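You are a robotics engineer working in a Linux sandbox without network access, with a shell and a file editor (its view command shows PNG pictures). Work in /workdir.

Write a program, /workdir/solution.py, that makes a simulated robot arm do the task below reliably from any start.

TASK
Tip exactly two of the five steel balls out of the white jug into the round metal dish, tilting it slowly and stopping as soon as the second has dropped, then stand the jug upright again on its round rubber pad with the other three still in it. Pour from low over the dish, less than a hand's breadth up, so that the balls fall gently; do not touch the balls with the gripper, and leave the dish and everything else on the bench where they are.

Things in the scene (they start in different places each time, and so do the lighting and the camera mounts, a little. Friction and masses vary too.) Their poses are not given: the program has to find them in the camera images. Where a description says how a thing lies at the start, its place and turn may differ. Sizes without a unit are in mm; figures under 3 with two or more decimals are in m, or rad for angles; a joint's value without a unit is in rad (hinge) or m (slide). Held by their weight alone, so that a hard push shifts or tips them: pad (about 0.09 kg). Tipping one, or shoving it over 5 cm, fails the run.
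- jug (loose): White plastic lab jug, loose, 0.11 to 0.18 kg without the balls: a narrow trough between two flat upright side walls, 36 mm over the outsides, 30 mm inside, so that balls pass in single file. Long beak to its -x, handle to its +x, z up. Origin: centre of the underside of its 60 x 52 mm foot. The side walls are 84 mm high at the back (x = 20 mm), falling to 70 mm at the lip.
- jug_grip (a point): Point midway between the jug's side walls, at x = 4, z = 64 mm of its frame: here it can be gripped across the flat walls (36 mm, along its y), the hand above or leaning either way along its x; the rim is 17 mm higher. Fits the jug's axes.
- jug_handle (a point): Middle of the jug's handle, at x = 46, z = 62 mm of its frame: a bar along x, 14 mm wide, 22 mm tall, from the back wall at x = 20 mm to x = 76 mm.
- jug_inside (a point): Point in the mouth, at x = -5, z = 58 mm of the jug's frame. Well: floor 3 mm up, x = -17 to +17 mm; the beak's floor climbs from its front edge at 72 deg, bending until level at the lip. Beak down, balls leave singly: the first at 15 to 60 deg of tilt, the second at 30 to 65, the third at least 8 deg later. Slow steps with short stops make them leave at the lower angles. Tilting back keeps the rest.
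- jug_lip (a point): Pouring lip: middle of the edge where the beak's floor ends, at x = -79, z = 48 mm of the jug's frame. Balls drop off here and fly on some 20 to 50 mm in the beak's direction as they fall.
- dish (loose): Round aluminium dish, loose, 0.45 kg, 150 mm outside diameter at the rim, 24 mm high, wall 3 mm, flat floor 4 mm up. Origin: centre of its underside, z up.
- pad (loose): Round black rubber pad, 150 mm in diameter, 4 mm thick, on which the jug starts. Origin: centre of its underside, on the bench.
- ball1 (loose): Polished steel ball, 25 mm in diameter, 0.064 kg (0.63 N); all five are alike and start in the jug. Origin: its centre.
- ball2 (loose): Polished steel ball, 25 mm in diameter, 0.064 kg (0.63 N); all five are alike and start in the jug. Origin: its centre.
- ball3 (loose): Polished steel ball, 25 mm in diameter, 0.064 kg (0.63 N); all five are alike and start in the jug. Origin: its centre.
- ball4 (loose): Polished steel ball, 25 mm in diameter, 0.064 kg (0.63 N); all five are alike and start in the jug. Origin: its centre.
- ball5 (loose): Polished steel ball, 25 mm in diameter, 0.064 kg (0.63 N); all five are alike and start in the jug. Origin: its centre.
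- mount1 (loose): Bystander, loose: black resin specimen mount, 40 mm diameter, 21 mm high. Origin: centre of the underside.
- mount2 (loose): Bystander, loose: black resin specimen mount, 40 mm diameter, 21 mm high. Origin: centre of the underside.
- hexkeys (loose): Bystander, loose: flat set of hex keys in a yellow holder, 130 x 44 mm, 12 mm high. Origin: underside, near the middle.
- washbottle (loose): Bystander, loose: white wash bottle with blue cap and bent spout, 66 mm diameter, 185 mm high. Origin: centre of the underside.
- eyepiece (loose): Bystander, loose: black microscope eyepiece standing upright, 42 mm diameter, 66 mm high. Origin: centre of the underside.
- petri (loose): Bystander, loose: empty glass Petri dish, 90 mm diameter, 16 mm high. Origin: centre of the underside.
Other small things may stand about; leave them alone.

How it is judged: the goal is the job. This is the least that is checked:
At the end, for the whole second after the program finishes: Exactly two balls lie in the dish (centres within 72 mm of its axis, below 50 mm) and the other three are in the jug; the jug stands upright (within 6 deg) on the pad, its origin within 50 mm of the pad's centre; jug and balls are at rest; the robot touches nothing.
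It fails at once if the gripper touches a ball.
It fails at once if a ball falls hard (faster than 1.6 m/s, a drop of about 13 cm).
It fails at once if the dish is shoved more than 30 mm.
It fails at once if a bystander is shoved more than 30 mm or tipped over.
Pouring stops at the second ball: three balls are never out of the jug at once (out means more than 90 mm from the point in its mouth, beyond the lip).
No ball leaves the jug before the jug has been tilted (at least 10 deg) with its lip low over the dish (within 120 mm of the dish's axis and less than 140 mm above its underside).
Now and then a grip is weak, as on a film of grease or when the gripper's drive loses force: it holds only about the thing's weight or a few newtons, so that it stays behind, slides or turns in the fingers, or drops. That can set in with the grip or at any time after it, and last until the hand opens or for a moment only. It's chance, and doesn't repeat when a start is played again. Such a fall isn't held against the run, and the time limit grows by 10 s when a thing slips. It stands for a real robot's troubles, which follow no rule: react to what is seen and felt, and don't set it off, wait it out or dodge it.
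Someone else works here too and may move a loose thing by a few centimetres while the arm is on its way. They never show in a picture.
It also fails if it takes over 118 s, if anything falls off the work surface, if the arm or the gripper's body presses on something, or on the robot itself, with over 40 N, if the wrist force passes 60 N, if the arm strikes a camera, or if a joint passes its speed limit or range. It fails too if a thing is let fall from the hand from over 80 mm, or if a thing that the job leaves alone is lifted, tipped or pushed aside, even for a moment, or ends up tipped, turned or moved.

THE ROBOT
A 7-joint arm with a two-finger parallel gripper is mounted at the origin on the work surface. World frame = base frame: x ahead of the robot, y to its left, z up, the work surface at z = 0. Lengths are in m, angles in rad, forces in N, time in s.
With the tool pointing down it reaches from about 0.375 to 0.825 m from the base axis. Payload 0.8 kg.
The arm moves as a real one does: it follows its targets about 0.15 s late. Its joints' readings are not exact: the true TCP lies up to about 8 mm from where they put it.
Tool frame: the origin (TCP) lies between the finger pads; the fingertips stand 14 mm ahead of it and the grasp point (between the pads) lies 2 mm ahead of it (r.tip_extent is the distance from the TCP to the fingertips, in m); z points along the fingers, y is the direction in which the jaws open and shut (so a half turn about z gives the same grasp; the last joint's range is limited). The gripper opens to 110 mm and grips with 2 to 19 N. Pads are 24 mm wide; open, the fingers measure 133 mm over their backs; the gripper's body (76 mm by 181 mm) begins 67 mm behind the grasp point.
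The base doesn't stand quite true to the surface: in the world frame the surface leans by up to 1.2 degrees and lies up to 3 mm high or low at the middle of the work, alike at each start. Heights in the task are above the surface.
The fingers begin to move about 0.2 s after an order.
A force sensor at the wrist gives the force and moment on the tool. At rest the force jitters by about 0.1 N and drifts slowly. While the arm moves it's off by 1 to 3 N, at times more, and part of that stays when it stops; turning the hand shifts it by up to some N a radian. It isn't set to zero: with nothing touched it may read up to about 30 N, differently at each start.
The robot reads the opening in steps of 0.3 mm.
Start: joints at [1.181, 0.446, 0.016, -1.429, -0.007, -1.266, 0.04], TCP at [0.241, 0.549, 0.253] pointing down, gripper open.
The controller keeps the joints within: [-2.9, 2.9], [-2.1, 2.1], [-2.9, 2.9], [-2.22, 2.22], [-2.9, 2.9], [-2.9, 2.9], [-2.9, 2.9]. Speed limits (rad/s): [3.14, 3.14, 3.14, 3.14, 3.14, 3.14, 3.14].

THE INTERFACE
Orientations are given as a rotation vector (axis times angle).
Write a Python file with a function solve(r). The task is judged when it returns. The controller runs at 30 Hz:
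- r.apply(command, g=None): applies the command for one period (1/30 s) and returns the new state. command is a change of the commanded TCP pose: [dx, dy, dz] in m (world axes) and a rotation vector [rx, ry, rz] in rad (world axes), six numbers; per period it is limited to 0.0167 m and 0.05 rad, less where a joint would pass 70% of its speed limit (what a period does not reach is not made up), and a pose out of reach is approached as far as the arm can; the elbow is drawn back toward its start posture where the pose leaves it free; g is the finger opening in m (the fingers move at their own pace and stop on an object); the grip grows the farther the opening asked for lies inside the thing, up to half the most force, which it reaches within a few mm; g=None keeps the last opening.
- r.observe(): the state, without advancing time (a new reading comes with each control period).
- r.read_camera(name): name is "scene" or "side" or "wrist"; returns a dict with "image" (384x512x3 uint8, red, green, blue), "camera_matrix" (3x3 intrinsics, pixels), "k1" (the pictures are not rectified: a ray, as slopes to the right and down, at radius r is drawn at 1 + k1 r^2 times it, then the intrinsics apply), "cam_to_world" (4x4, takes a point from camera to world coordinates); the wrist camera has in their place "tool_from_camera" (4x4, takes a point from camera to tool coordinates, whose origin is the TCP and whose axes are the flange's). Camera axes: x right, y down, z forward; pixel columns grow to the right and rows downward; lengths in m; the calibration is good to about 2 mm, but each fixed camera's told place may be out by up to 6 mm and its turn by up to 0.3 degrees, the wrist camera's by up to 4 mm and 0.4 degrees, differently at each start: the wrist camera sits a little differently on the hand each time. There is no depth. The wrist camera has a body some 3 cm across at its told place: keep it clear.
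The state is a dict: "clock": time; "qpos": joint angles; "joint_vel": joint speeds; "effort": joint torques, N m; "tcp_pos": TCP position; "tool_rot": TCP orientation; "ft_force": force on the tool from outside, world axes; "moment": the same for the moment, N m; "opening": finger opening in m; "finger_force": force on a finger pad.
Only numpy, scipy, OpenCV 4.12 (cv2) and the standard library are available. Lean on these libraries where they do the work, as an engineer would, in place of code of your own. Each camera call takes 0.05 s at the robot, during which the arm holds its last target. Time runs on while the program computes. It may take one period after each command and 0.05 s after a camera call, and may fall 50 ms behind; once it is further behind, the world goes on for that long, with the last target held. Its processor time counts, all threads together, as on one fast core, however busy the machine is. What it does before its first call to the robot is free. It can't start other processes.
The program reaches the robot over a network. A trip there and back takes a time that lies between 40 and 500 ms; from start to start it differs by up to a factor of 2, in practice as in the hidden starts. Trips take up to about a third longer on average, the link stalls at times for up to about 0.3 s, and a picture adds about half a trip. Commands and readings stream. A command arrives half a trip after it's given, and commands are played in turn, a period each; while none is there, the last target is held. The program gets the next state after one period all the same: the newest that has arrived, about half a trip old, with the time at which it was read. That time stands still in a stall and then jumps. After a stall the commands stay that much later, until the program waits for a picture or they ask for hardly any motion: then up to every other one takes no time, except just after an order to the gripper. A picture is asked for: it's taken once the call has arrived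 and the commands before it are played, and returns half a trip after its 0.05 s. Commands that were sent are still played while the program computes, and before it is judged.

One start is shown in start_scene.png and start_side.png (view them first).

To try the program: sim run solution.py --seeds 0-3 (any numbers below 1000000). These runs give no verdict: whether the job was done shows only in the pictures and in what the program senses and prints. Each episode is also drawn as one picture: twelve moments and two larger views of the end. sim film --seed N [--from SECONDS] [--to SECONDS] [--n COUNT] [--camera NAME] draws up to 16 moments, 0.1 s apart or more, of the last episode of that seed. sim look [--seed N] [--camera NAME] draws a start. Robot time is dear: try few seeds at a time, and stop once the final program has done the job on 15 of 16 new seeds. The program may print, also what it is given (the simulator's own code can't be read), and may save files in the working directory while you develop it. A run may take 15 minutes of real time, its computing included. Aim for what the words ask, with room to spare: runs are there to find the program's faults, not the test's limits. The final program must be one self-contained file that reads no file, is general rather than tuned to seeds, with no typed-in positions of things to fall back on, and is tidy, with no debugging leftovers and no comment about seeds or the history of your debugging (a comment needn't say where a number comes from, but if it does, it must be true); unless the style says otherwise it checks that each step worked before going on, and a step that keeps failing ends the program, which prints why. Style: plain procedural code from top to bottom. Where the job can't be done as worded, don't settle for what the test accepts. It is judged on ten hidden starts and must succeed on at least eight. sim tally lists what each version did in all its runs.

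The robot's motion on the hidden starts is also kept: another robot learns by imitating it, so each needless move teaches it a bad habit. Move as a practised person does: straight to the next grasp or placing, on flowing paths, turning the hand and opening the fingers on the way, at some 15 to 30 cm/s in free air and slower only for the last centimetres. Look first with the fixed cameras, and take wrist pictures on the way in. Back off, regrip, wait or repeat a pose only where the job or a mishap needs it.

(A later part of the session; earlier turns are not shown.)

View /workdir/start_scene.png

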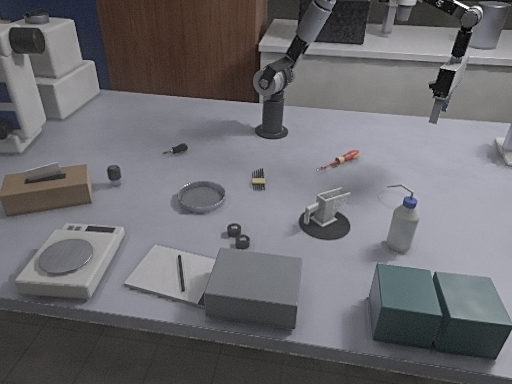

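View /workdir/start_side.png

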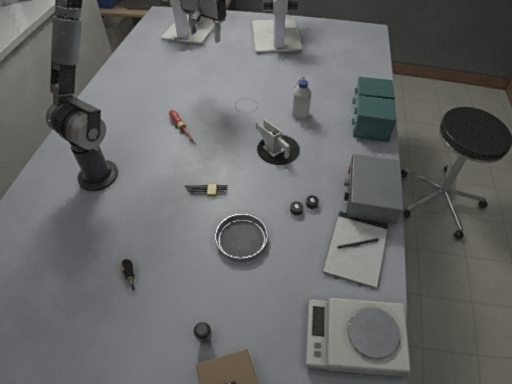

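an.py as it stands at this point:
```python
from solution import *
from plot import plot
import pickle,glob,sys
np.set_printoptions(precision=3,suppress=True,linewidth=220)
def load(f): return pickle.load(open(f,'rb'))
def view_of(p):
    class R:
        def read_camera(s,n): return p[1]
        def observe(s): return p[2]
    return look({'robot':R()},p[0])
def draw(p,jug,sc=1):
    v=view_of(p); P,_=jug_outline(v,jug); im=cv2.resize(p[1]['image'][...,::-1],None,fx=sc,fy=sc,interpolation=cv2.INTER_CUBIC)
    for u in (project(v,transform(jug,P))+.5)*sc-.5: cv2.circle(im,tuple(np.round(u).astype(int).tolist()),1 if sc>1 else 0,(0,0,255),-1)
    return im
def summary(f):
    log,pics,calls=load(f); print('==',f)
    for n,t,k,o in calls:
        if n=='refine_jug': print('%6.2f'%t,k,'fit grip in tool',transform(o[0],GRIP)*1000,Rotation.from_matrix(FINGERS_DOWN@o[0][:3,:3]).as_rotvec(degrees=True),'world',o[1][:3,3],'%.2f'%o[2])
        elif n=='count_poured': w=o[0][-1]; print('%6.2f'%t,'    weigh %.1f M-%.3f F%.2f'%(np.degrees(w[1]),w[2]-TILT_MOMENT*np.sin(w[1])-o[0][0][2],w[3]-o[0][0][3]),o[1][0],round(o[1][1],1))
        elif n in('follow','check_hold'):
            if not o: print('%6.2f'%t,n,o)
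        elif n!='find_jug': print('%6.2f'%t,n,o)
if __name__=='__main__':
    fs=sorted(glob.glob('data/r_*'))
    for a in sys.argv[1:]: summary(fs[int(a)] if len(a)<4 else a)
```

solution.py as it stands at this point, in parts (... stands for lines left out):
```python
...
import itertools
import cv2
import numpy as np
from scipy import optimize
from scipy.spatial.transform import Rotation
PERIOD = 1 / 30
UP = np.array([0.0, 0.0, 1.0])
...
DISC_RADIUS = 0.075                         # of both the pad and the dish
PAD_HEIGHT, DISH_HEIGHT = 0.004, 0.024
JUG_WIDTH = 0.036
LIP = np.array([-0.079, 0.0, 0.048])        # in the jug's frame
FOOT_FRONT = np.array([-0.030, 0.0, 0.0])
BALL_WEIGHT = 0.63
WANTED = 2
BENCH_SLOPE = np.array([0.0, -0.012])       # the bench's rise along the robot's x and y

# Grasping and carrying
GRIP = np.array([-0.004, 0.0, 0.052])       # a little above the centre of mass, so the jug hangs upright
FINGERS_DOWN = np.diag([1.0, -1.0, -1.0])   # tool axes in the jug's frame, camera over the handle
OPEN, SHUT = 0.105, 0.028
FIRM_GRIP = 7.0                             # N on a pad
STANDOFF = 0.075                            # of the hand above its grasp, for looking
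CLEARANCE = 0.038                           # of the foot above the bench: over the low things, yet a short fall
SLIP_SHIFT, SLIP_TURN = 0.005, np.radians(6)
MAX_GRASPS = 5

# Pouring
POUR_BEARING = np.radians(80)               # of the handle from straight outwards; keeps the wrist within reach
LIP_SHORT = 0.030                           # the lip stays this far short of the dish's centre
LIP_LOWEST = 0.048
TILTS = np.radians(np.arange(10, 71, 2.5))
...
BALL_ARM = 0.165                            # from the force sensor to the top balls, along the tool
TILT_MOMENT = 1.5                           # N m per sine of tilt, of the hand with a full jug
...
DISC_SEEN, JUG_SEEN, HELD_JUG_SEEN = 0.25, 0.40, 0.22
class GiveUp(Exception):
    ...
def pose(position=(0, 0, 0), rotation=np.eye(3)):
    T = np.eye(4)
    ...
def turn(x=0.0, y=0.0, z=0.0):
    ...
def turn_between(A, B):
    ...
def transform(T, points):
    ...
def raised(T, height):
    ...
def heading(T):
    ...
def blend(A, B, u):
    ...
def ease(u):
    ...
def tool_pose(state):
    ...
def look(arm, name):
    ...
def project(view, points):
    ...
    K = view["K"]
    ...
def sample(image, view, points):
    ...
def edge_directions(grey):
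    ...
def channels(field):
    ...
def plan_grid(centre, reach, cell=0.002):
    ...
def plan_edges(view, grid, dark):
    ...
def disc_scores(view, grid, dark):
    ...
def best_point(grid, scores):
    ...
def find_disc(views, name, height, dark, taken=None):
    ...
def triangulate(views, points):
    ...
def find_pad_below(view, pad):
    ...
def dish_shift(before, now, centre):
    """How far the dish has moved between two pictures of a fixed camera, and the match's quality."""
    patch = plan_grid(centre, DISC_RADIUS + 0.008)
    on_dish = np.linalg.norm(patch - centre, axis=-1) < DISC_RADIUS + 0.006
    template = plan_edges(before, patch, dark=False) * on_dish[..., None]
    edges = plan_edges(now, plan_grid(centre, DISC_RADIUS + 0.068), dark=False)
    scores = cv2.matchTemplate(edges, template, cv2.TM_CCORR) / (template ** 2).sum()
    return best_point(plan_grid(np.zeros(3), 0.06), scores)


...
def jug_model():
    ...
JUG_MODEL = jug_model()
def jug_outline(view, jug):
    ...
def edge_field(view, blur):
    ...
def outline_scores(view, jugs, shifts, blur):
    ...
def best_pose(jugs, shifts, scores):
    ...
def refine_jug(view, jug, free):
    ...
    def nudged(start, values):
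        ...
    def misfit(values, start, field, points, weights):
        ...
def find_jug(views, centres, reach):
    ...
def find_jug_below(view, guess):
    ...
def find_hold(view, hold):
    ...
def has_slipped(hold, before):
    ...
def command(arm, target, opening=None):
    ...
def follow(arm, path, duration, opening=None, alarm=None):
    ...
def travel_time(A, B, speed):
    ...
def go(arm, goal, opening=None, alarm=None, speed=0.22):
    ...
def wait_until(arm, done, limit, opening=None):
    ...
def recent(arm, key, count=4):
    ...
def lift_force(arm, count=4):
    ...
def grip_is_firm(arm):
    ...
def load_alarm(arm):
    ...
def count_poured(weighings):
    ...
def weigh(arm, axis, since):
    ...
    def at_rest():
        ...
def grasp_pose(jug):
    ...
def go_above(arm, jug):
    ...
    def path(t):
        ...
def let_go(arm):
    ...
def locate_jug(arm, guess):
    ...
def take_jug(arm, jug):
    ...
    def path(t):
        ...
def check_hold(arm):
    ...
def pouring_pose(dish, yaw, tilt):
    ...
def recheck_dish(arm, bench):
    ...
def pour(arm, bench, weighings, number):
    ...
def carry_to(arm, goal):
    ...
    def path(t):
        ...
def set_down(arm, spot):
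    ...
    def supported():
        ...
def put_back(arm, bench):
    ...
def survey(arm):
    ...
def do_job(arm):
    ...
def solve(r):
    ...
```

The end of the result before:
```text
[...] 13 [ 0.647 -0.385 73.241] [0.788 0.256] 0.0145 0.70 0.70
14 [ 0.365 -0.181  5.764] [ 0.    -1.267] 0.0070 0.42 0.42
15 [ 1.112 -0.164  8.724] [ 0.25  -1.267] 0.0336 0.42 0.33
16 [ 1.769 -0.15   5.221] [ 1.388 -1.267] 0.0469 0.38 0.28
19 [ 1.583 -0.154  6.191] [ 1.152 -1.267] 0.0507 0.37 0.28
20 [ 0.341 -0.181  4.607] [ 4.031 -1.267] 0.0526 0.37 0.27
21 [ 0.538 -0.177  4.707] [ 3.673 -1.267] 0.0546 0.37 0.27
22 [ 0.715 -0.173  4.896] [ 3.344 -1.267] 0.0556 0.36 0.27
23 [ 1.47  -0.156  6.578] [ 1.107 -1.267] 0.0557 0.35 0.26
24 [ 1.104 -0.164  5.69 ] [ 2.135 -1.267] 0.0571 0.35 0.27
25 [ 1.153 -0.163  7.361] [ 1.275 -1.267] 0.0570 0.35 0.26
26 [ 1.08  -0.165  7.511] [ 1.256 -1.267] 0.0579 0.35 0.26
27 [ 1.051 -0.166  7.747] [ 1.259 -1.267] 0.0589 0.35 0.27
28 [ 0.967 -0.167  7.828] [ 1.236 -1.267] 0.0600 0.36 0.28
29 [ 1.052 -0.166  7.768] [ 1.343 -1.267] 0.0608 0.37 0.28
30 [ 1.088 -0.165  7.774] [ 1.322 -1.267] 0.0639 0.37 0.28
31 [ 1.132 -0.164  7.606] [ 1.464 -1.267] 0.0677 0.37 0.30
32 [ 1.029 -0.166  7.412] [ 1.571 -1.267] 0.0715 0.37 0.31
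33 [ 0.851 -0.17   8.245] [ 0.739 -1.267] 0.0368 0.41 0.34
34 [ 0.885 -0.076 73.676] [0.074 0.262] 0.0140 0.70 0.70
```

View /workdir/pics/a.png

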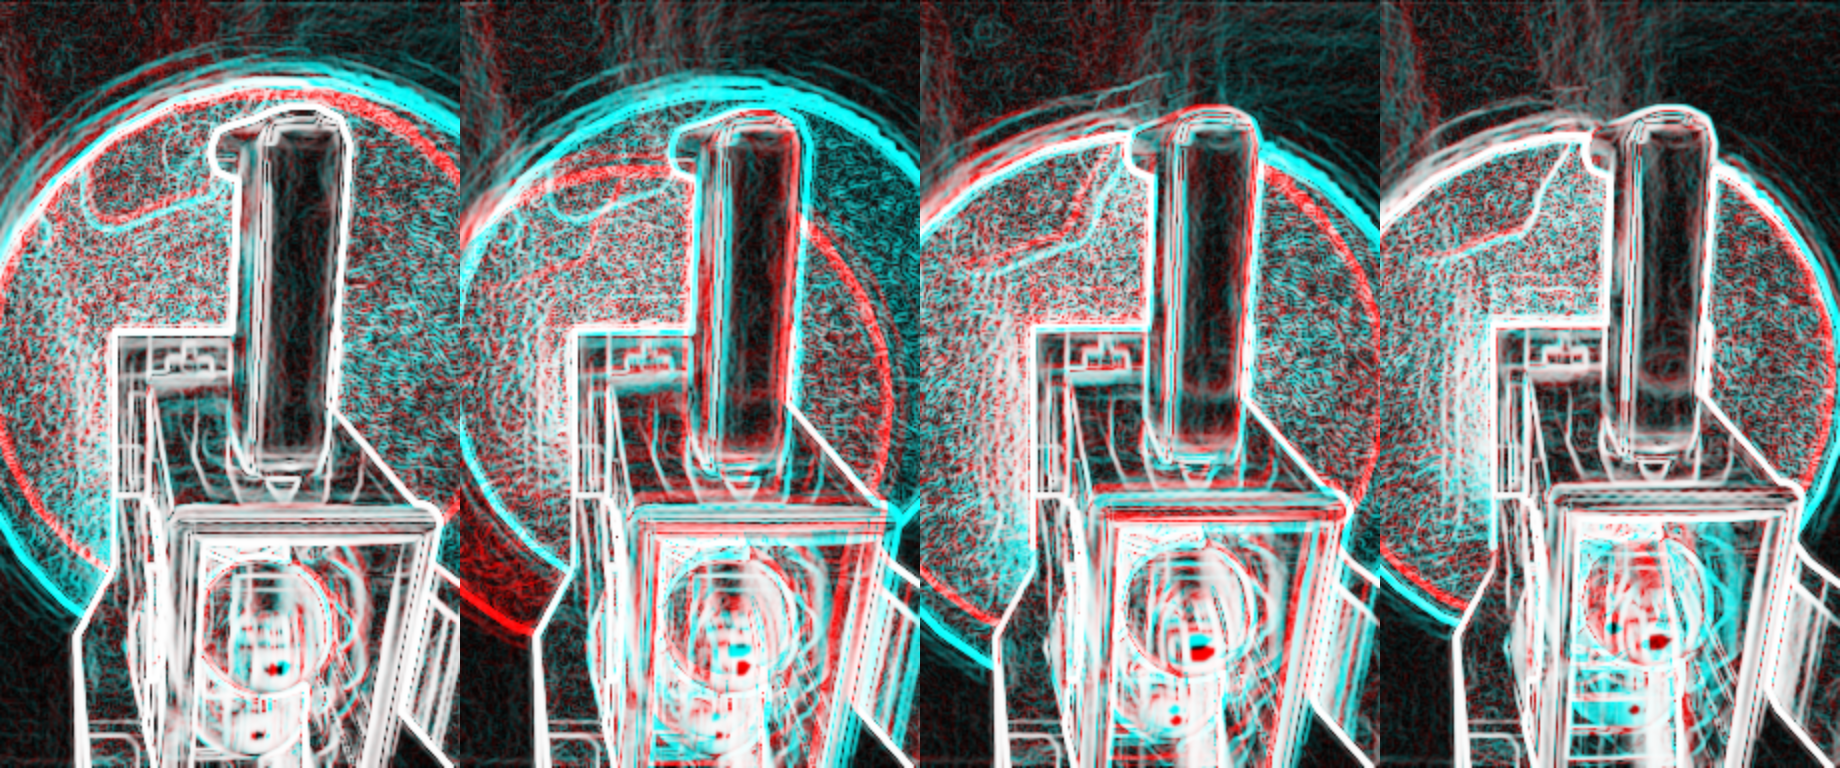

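```bash
cd /workdir; cat > tr.py <<'E'
from an import *
fs=sorted(glob.glob('data/r_*'))
a=sys.argv[1]; log,pics,calls=load(fs[int(a)] if len(a)<4 else [f for f in fs if a in f][0])
A=lambda k:np.array([l[0][k] for l in log]); t=A('clock'); R=Rotation.from_rotvec(A('tool_rot')).as_matrix(); Mt=np.einsum('nji,nj->ni',R,A('moment'))
k=(t>float(sys.argv[2]))&(t<float(sys.argv[3])); th=np.arccos(-R[:,2,2])
plot(t[k],[A('ft_force')[k,2],np.hypot(*(A('ft_force')[k,:2]-A('ft_force')[0,:2]).T),-Mt[k,1]-1.5*np.sin(th[k]),np.degrees(th[k]),A('tcp_pos')[k,2],A('tcp_pos')[k,1],A('opening')[k],A('finger_force')[k]],['Fz','Fh','M','tilt','z','y','op','ff'],'pics/b.png',H=130,marks=[p[2]['clock'] for p in pics])
E
python3 tr.py 2 4 36
```

View /workdir/pics/b.png

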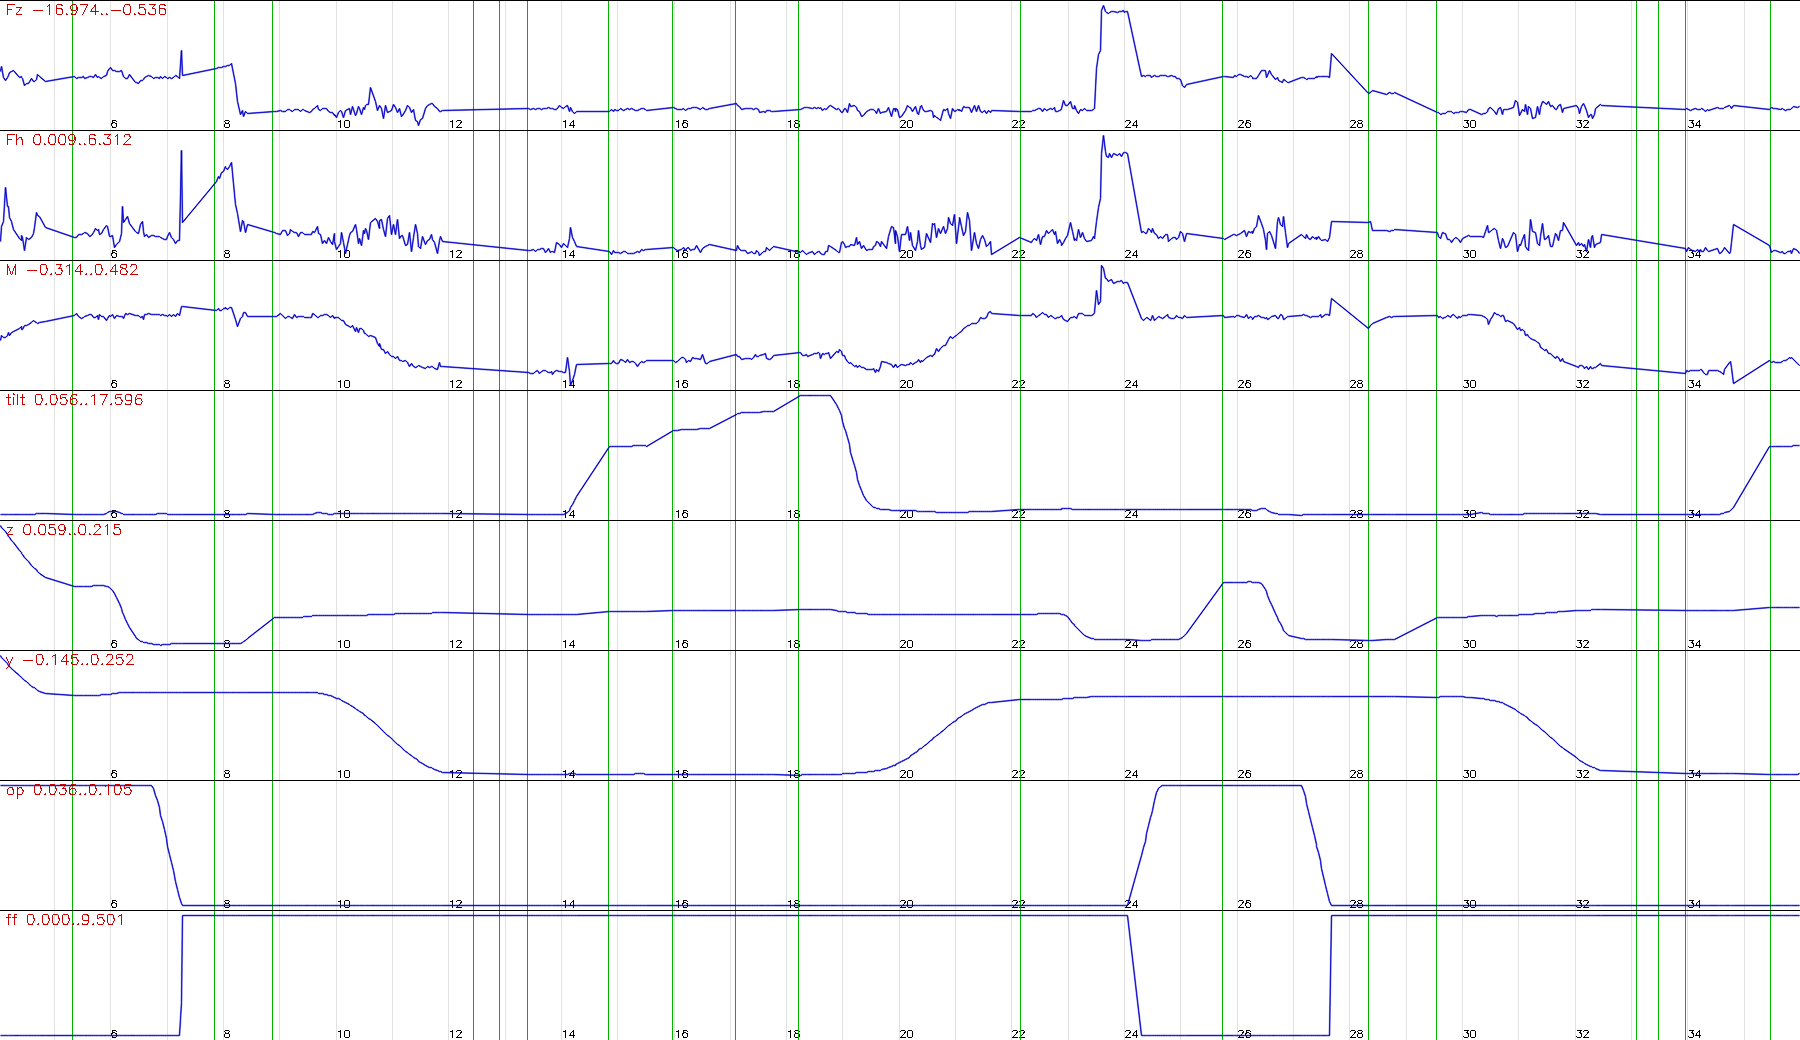

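```bash
cd /workdir; python3 - <<'E'
s=open('solution.py').read()
s=s.replace('''    patch = plan_grid(centre, DISC_RADIUS + 0.008)
    on_dish''','''    patch = plan_grid(centre, DISC_RADIUS + 0.007)
    on_dish''').replace("DISC_RADIUS + 0.068","DISC_RADIUS + 0.067")
s=s.replace("CLEARANCE = 0.038 ","CLEARANCE = 0.041 ")
open('solution.py','w').write(s)
E
cat > probe1.py <<'E'

def pour(arm, bench, weighings, number):
    to_tool = np.linalg.inv(arm["hold"]); yaw = bench["pour yaw"]
    go(arm, pouring_pose(bench["dish"], yaw, 0.0) @ to_tool, speed=0.18); check_hold(arm); recheck_dish(arm, bench)
    def to(deg,T):
        a,b=arm['deg'],deg; arm['deg']=deg
        follow(arm,lambda t:pouring_pose(bench["dish"], yaw, np.radians(a+(b-a)*ease(t/T))) @ to_tool,T)
    arm['deg']=0
    to(26,3.)
    for d in range(27,58):
        to(d,.2)
        if d%4==0: look(arm,'wrist')
        else: wait_until(arm,lambda:False,.45)
    wait_until(arm,lambda:False,.5)
    return True,0
def put_back(arm,bench): raise GiveUp('probe over')
E
cat solution.py probe1.py wrap.py > dev.py; sim run dev.py --seeds 0-7 | grep -v peaks
cat > ev.py <<'E'
from an import *
fs=sorted(glob.glob('data/r_*'))[int(sys.argv[1]):]
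ims=[]
for f in fs:
    log,pics,calls=load(f)
    A=lambda k:np.array([l[0][k] for l in log]); t=A('clock'); R=Rotation.from_rotvec(A('tool_rot')).as_matrix(); Mt=np.einsum('nji,nj->ni',R,A('moment'))
    th=np.arccos(-R[:,2,2]); k=th>np.radians(24); M=-Mt[:,1]; j=k&(th<np.radians(31))|((th>.1)&(th<.45)); c=np.polyfit(np.sin(th[j]),M[j],1)
    n=-(M-np.polyval(c,np.sin(th)))/(.63*(.168*np.sin(th)-.004)+1e-9)
    im=np.full((190,1800,3),255,np.uint8); X=(t[k]-t[k][0])*60
    for b in range(5): cv2.line(im,(0,160-b*35),(1800,160-b*35),(200,200,200))
    for d in range(26,60,2):
        if th.max()>np.radians(d-.4): x=int(X[np.argmax(th[k]>np.radians(d-.4))]); cv2.line(im,(x,0),(x,190),(220,220,220)); cv2.putText(im,str(d),(x,186),0,.4,(0,0,0))
    cv2.polylines(im,[np.c_[X,160-n[k]*35].astype(np.int32)],False,(200,0,0),1,cv2.LINE_AA)
    cv2.polylines(im,[np.c_[X,180-(np.degrees(th[k])-24)*5].astype(np.int32)],False,(0,160,0),1,cv2.LINE_AA)
    cv2.putText(im,f[-10:-4]+' slope %.2f'%c[0],(5,14),0,.5,(0,0,200)); ims.append(im)
cv2.imwrite('pics/b.png',np.vstack(ims))
E
python3 ev.py 3
```

View /workdir/pics/b.png

```text
seed 0: ran (45.83 s, 0.72 s of it while the program computed)
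  printed:
    The grip is not sound; taking the jug again.
    Stopped: probe over.
    data/r_1799222420690.pkl
seed 1: ran (40.48 s, 0.7 s of it while the program computed)
  printed:
    Stopped: probe over.
    data/r_1799222412827.pkl
seed 2: ran (39.76 s, 0.72 s of it while the program computed)
  printed:
    Stopped: probe over.
    data/r_1799222418833.pkl
seed 3: ran (9.83 s, 0.63 s of it while the program computed)
  printed:
    Stopped: probe over.
    data/r_1799222391221.pkl
seed 4: ran (37.65 s, 0.64 s of it while the program computed)
  printed:
    Stopped: probe over.
    data/r_1799222437119.pkl
seed 5: ran (38.23 s, 0.68 s of it while the program computed)
  printed:
    Stopped: probe over.
    data/r_1799222458171.pkl
seed 6: ran (37.83 s, 0.66 s of it while the program computed)
  printed:
    Stopped: probe over.
    data/r_1799222463505.pkl
seed 7: ran (35.52 s, 0.67 s of it while the program computed)
  printed:
    Stopped: probe over.
    data/r_1799222462355.pkl
seed 0 drawn, picture: /workdir/pics/film_40_0.png
seed 1 drawn, picture: /workdir/pics/film_40_1.png
seed 2 drawn, picture: /workdir/pics/film_40_2.png
seed 3 drawn, picture: /workdir/pics/film_40_3.png
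seed 4 drawn, picture: /workdir/pics/film_40_4.png
seed 5 drawn, picture: /workdir/pics/film_40_5.png
seed 6 drawn, picture: /workdir/pics/film_40_6.png
seed 7 drawn, picture: /workdir/pics/film_40_7.png
8 run
Traceback (most recent call last):
  File "/workdir/ev.py", line 7, in <module>
    th=np.arccos(-R[:,2,2]); k=th>np.radians(24); M=-Mt[:,1]; j=k&(th<np.radians(31))|((th>.1)&(th<.45)); c=np.polyfit(np.sin(th[j]),M[j],1)
                                                                                                            ~~~~~~~~~~^^^^^^^^^^^^^^^^^^^^^^
TypeError: expected non-empty vector for x
```

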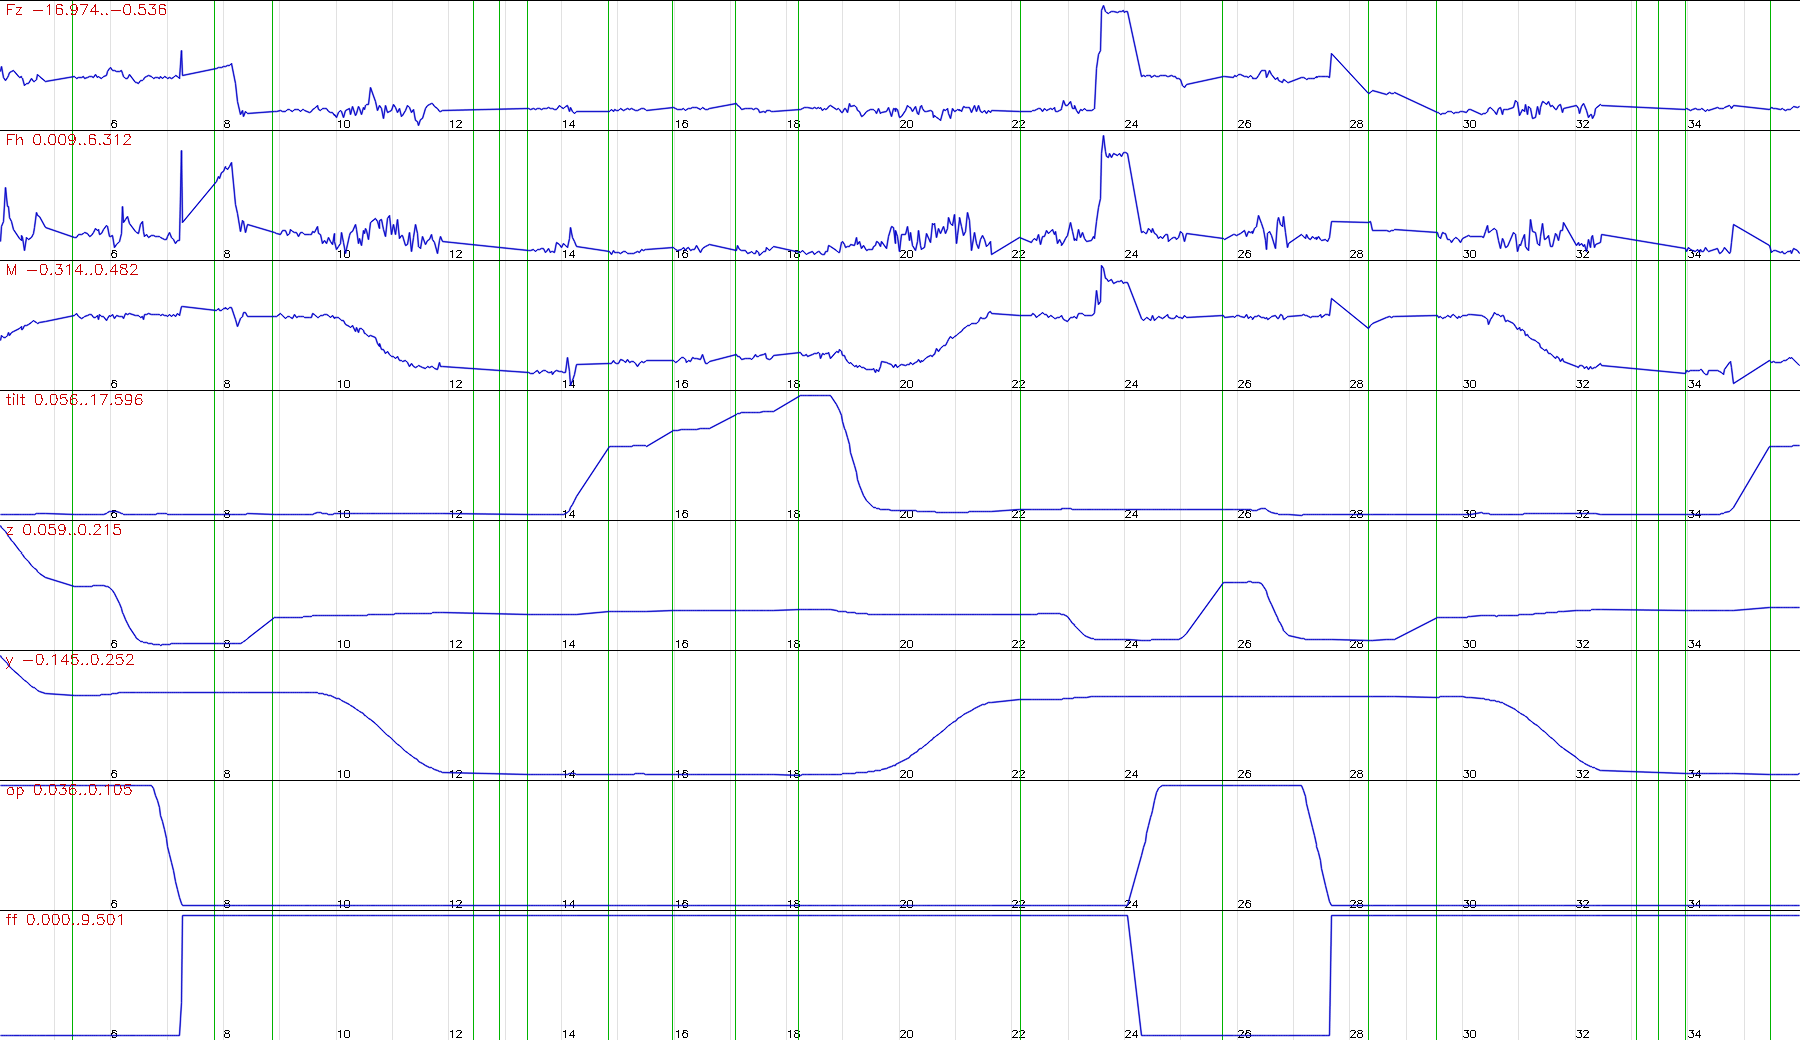

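```bash
cd /workdir; sed -i 's/    th=np.arccos(-R\[:,2,2\]); k=/    th=np.arccos(-R[:,2,2])\n    if th.max()<.5: continue\n    k=/' ev.py; python3 ev.py 3; cp pics/b.png pics/c.png; python3 an.py 3 4 5 6 7 8 9 10 | grep -v triang; python3 tr.py 420690 4 16
```

View /workdir/pics/c.png

View /workdir/pics/b.png

```text
== data/r_1799222391221.pkl
  4.12 2 fit grip in tool [ 1.707 -9.242 66.944] [-0.047  0.109  2.937] world [0.544 0.173 0.01 ] 0.69
  6.43 3 fit grip in tool [-1.903 -0.806  1.304] [ 0.     0.    -0.008] world [0.543 0.173 0.009] 0.46
  7.58 4 fit grip in tool [-1.447 -0.806 34.37 ] [ 0.     0.818 -0.008] world [0.542 0.173 0.012] 0.56
  7.58 check_hold False
== data/r_1799222412827.pkl
  5.72 2 fit grip in tool [-0.363 -6.953 63.038] [-0.013  0.072  0.805] world [ 0.647 -0.12   0.011] 0.71
  8.06 3 fit grip in tool [-0.513 -3.378 -0.337] [-0.     0.     0.236] world [ 0.645 -0.116  0.011] 0.43
  9.22 4 fit grip in tool [-0.321 -3.379 -0.049] [ 0.001 -0.344  0.236] world [ 0.646 -0.116  0.048] 0.42
 11.64 5 fit grip in tool [-0.224 -3.38  -1.16 ] [-0.     0.163  0.236] world [0.502 0.009 0.048] 0.38
 12.12 dish_shift (array([0., 0., 0.]), np.float32(0.82758945))
== data/r_1799222418833.pkl
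  4.61 2 fit grip in tool [-6.667  0.196 72.644] [ 0.006  0.051 -2.083] world [0.542 0.16  0.006] 0.67
  7.09 3 fit grip in tool [-0.045 -0.426 -0.877] [-0.     0.    -0.219] world [0.543 0.16  0.007] 0.46
  8.23 4 fit grip in tool [-0.032 -0.426 -1.377] [ 0.001  0.423 -0.219] world [0.542 0.161 0.045] 0.47
 11.01 5 fit grip in tool [-0.299 -0.427  4.114] [ 0.001  0.455 -0.219] world [ 0.467 -0.166  0.045] 0.41
 11.43 dish_shift (array([0., 0., 0.]), np.float32(0.26959786))
 11.86 dish_shift (array([0., 0., 0.]), np.float32(0.618753))
== data/r_1799222420690.pkl
  5.29 2 fit grip in tool [-12.683  -8.308  85.193] [ 0.102  0.079 -2.418] world [ 0.601  0.126 -0.002] 0.64
  7.91 3 fit grip in tool [  4.073   0.259 -11.411] [0.    0.    0.461] world [0.601 0.122 0.01 ] 0.40
  9.26 let_go None
  9.77 4 fit grip in tool [ 3.093  0.731 60.425] [0.066 0.078 0.895] world [0.601 0.123 0.012] 0.67
 12.07 5 fit grip in tool [ 1.229 -0.248  2.145] [-0.     0.    -0.735] world [0.601 0.122 0.01 ] 0.40
 13.05 6 fit grip in tool [ 1.35  -0.246  0.696] [ 0.007  1.056 -0.735] world [0.6   0.123 0.034] 0.42
 16.60 7 fit grip in tool [ 1.416 -0.245  0.719] [ 0.008  1.264 -0.735] world [ 0.502 -0.14   0.042] 0.39
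 17.02 dish_shift (array([0., 0., 0.]), np.float32(0.31103572))
 17.48 dish_shift (array([0., 0., 0.]), np.float32(0.7224067))
== data/r_1799222437119.pkl
  5.49 2 fit grip in tool [ 6.04  -7.236 75.378] [-0.02   0.051  0.693] world [ 0.6   -0.184  0.005] 0.73
  7.58 3 fit grip in tool [ 0.109 -0.719 -2.647] [-0.    0.    0.32] world [ 0.6   -0.183  0.008] 0.47
  8.53 4 fit grip in tool [ 0.21  -0.719 -2.609] [ 0.001 -0.184  0.32 ] world [ 0.6   -0.183  0.045] 0.47
 10.86 5 fit grip in tool [-0.453 -0.716 -3.801] [-0.005  1.692  0.32 ] world [0.567 0.171 0.04 ] 0.34
 11.17 dish_shift (array([0., 0., 0.]), np.float32(0.42344788))
== data/r_1799222458171.pkl
  5.62 2 fit grip in tool [ 3.448 -7.781 76.557] [ 0.042 -0.015  0.212] world [ 0.525 -0.209  0.008] 0.74
  7.91 3 fit grip in tool [ 0.121 -0.101 -1.728] [-0.    0.   -0.31] world [ 0.525 -0.209  0.01 ] 0.46
  9.01 4 fit grip in tool [ 0.115 -0.101 -1.555] [ 0.     0.173 -0.31 ] world [ 0.525 -0.209  0.047] 0.45
 10.86 5 fit grip in tool [ 0.08  -0.101 -1.855] [ 0.     0.121 -0.31 ] world [0.613 0.016 0.044] 0.39
 11.22 dish_shift (array([0., 0., 0.]), np.float32(0.81274843))
== data/r_1799222462355.pkl
  3.98 2 fit grip in tool [ 4.468 -4.752 69.518] [-0.04   0.077  3.304] world [0.611 0.202 0.009] 0.71
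  6.03 3 fit grip in tool [-1.007 -1.706  0.698] [ 0.    -0.     0.317] world [0.61  0.204 0.008] 0.50
  6.96 4 fit grip in tool [-0.982 -1.706  0.291] [-0.001  0.438  0.317] world [0.61  0.204 0.046] 0.51
  8.88 5 fit grip in tool [-1.103 -1.706  0.273] [-0.002  0.614  0.317] world [ 0.555 -0.076  0.054] 0.41
  9.18 dish_shift (array([0., 0., 0.]), np.float32(0.5566463))
== data/r_1799222463505.pkl
  4.66 2 fit grip in tool [-2.414 -5.053 70.452] [-0.032  0.083 -1.149] world [0.598 0.063 0.011] 0.71
  6.97 3 fit grip in tool [-0.777  0.419 -1.304] [0.    0.    0.097] world [0.597 0.063 0.012] 0.47
  8.01 4 fit grip in tool [-0.794  0.419 -1.289] [-0.     0.033  0.097] world [0.598 0.063 0.049] 0.46
  9.72 5 fit grip in tool [-1.055  0.42  -1.005] [-0.     0.445  0.097] world [ 0.544 -0.064  0.052] 0.36
 10.12 dish_shift (array([0., 0., 0.]), np.float32(0.5457672))
```

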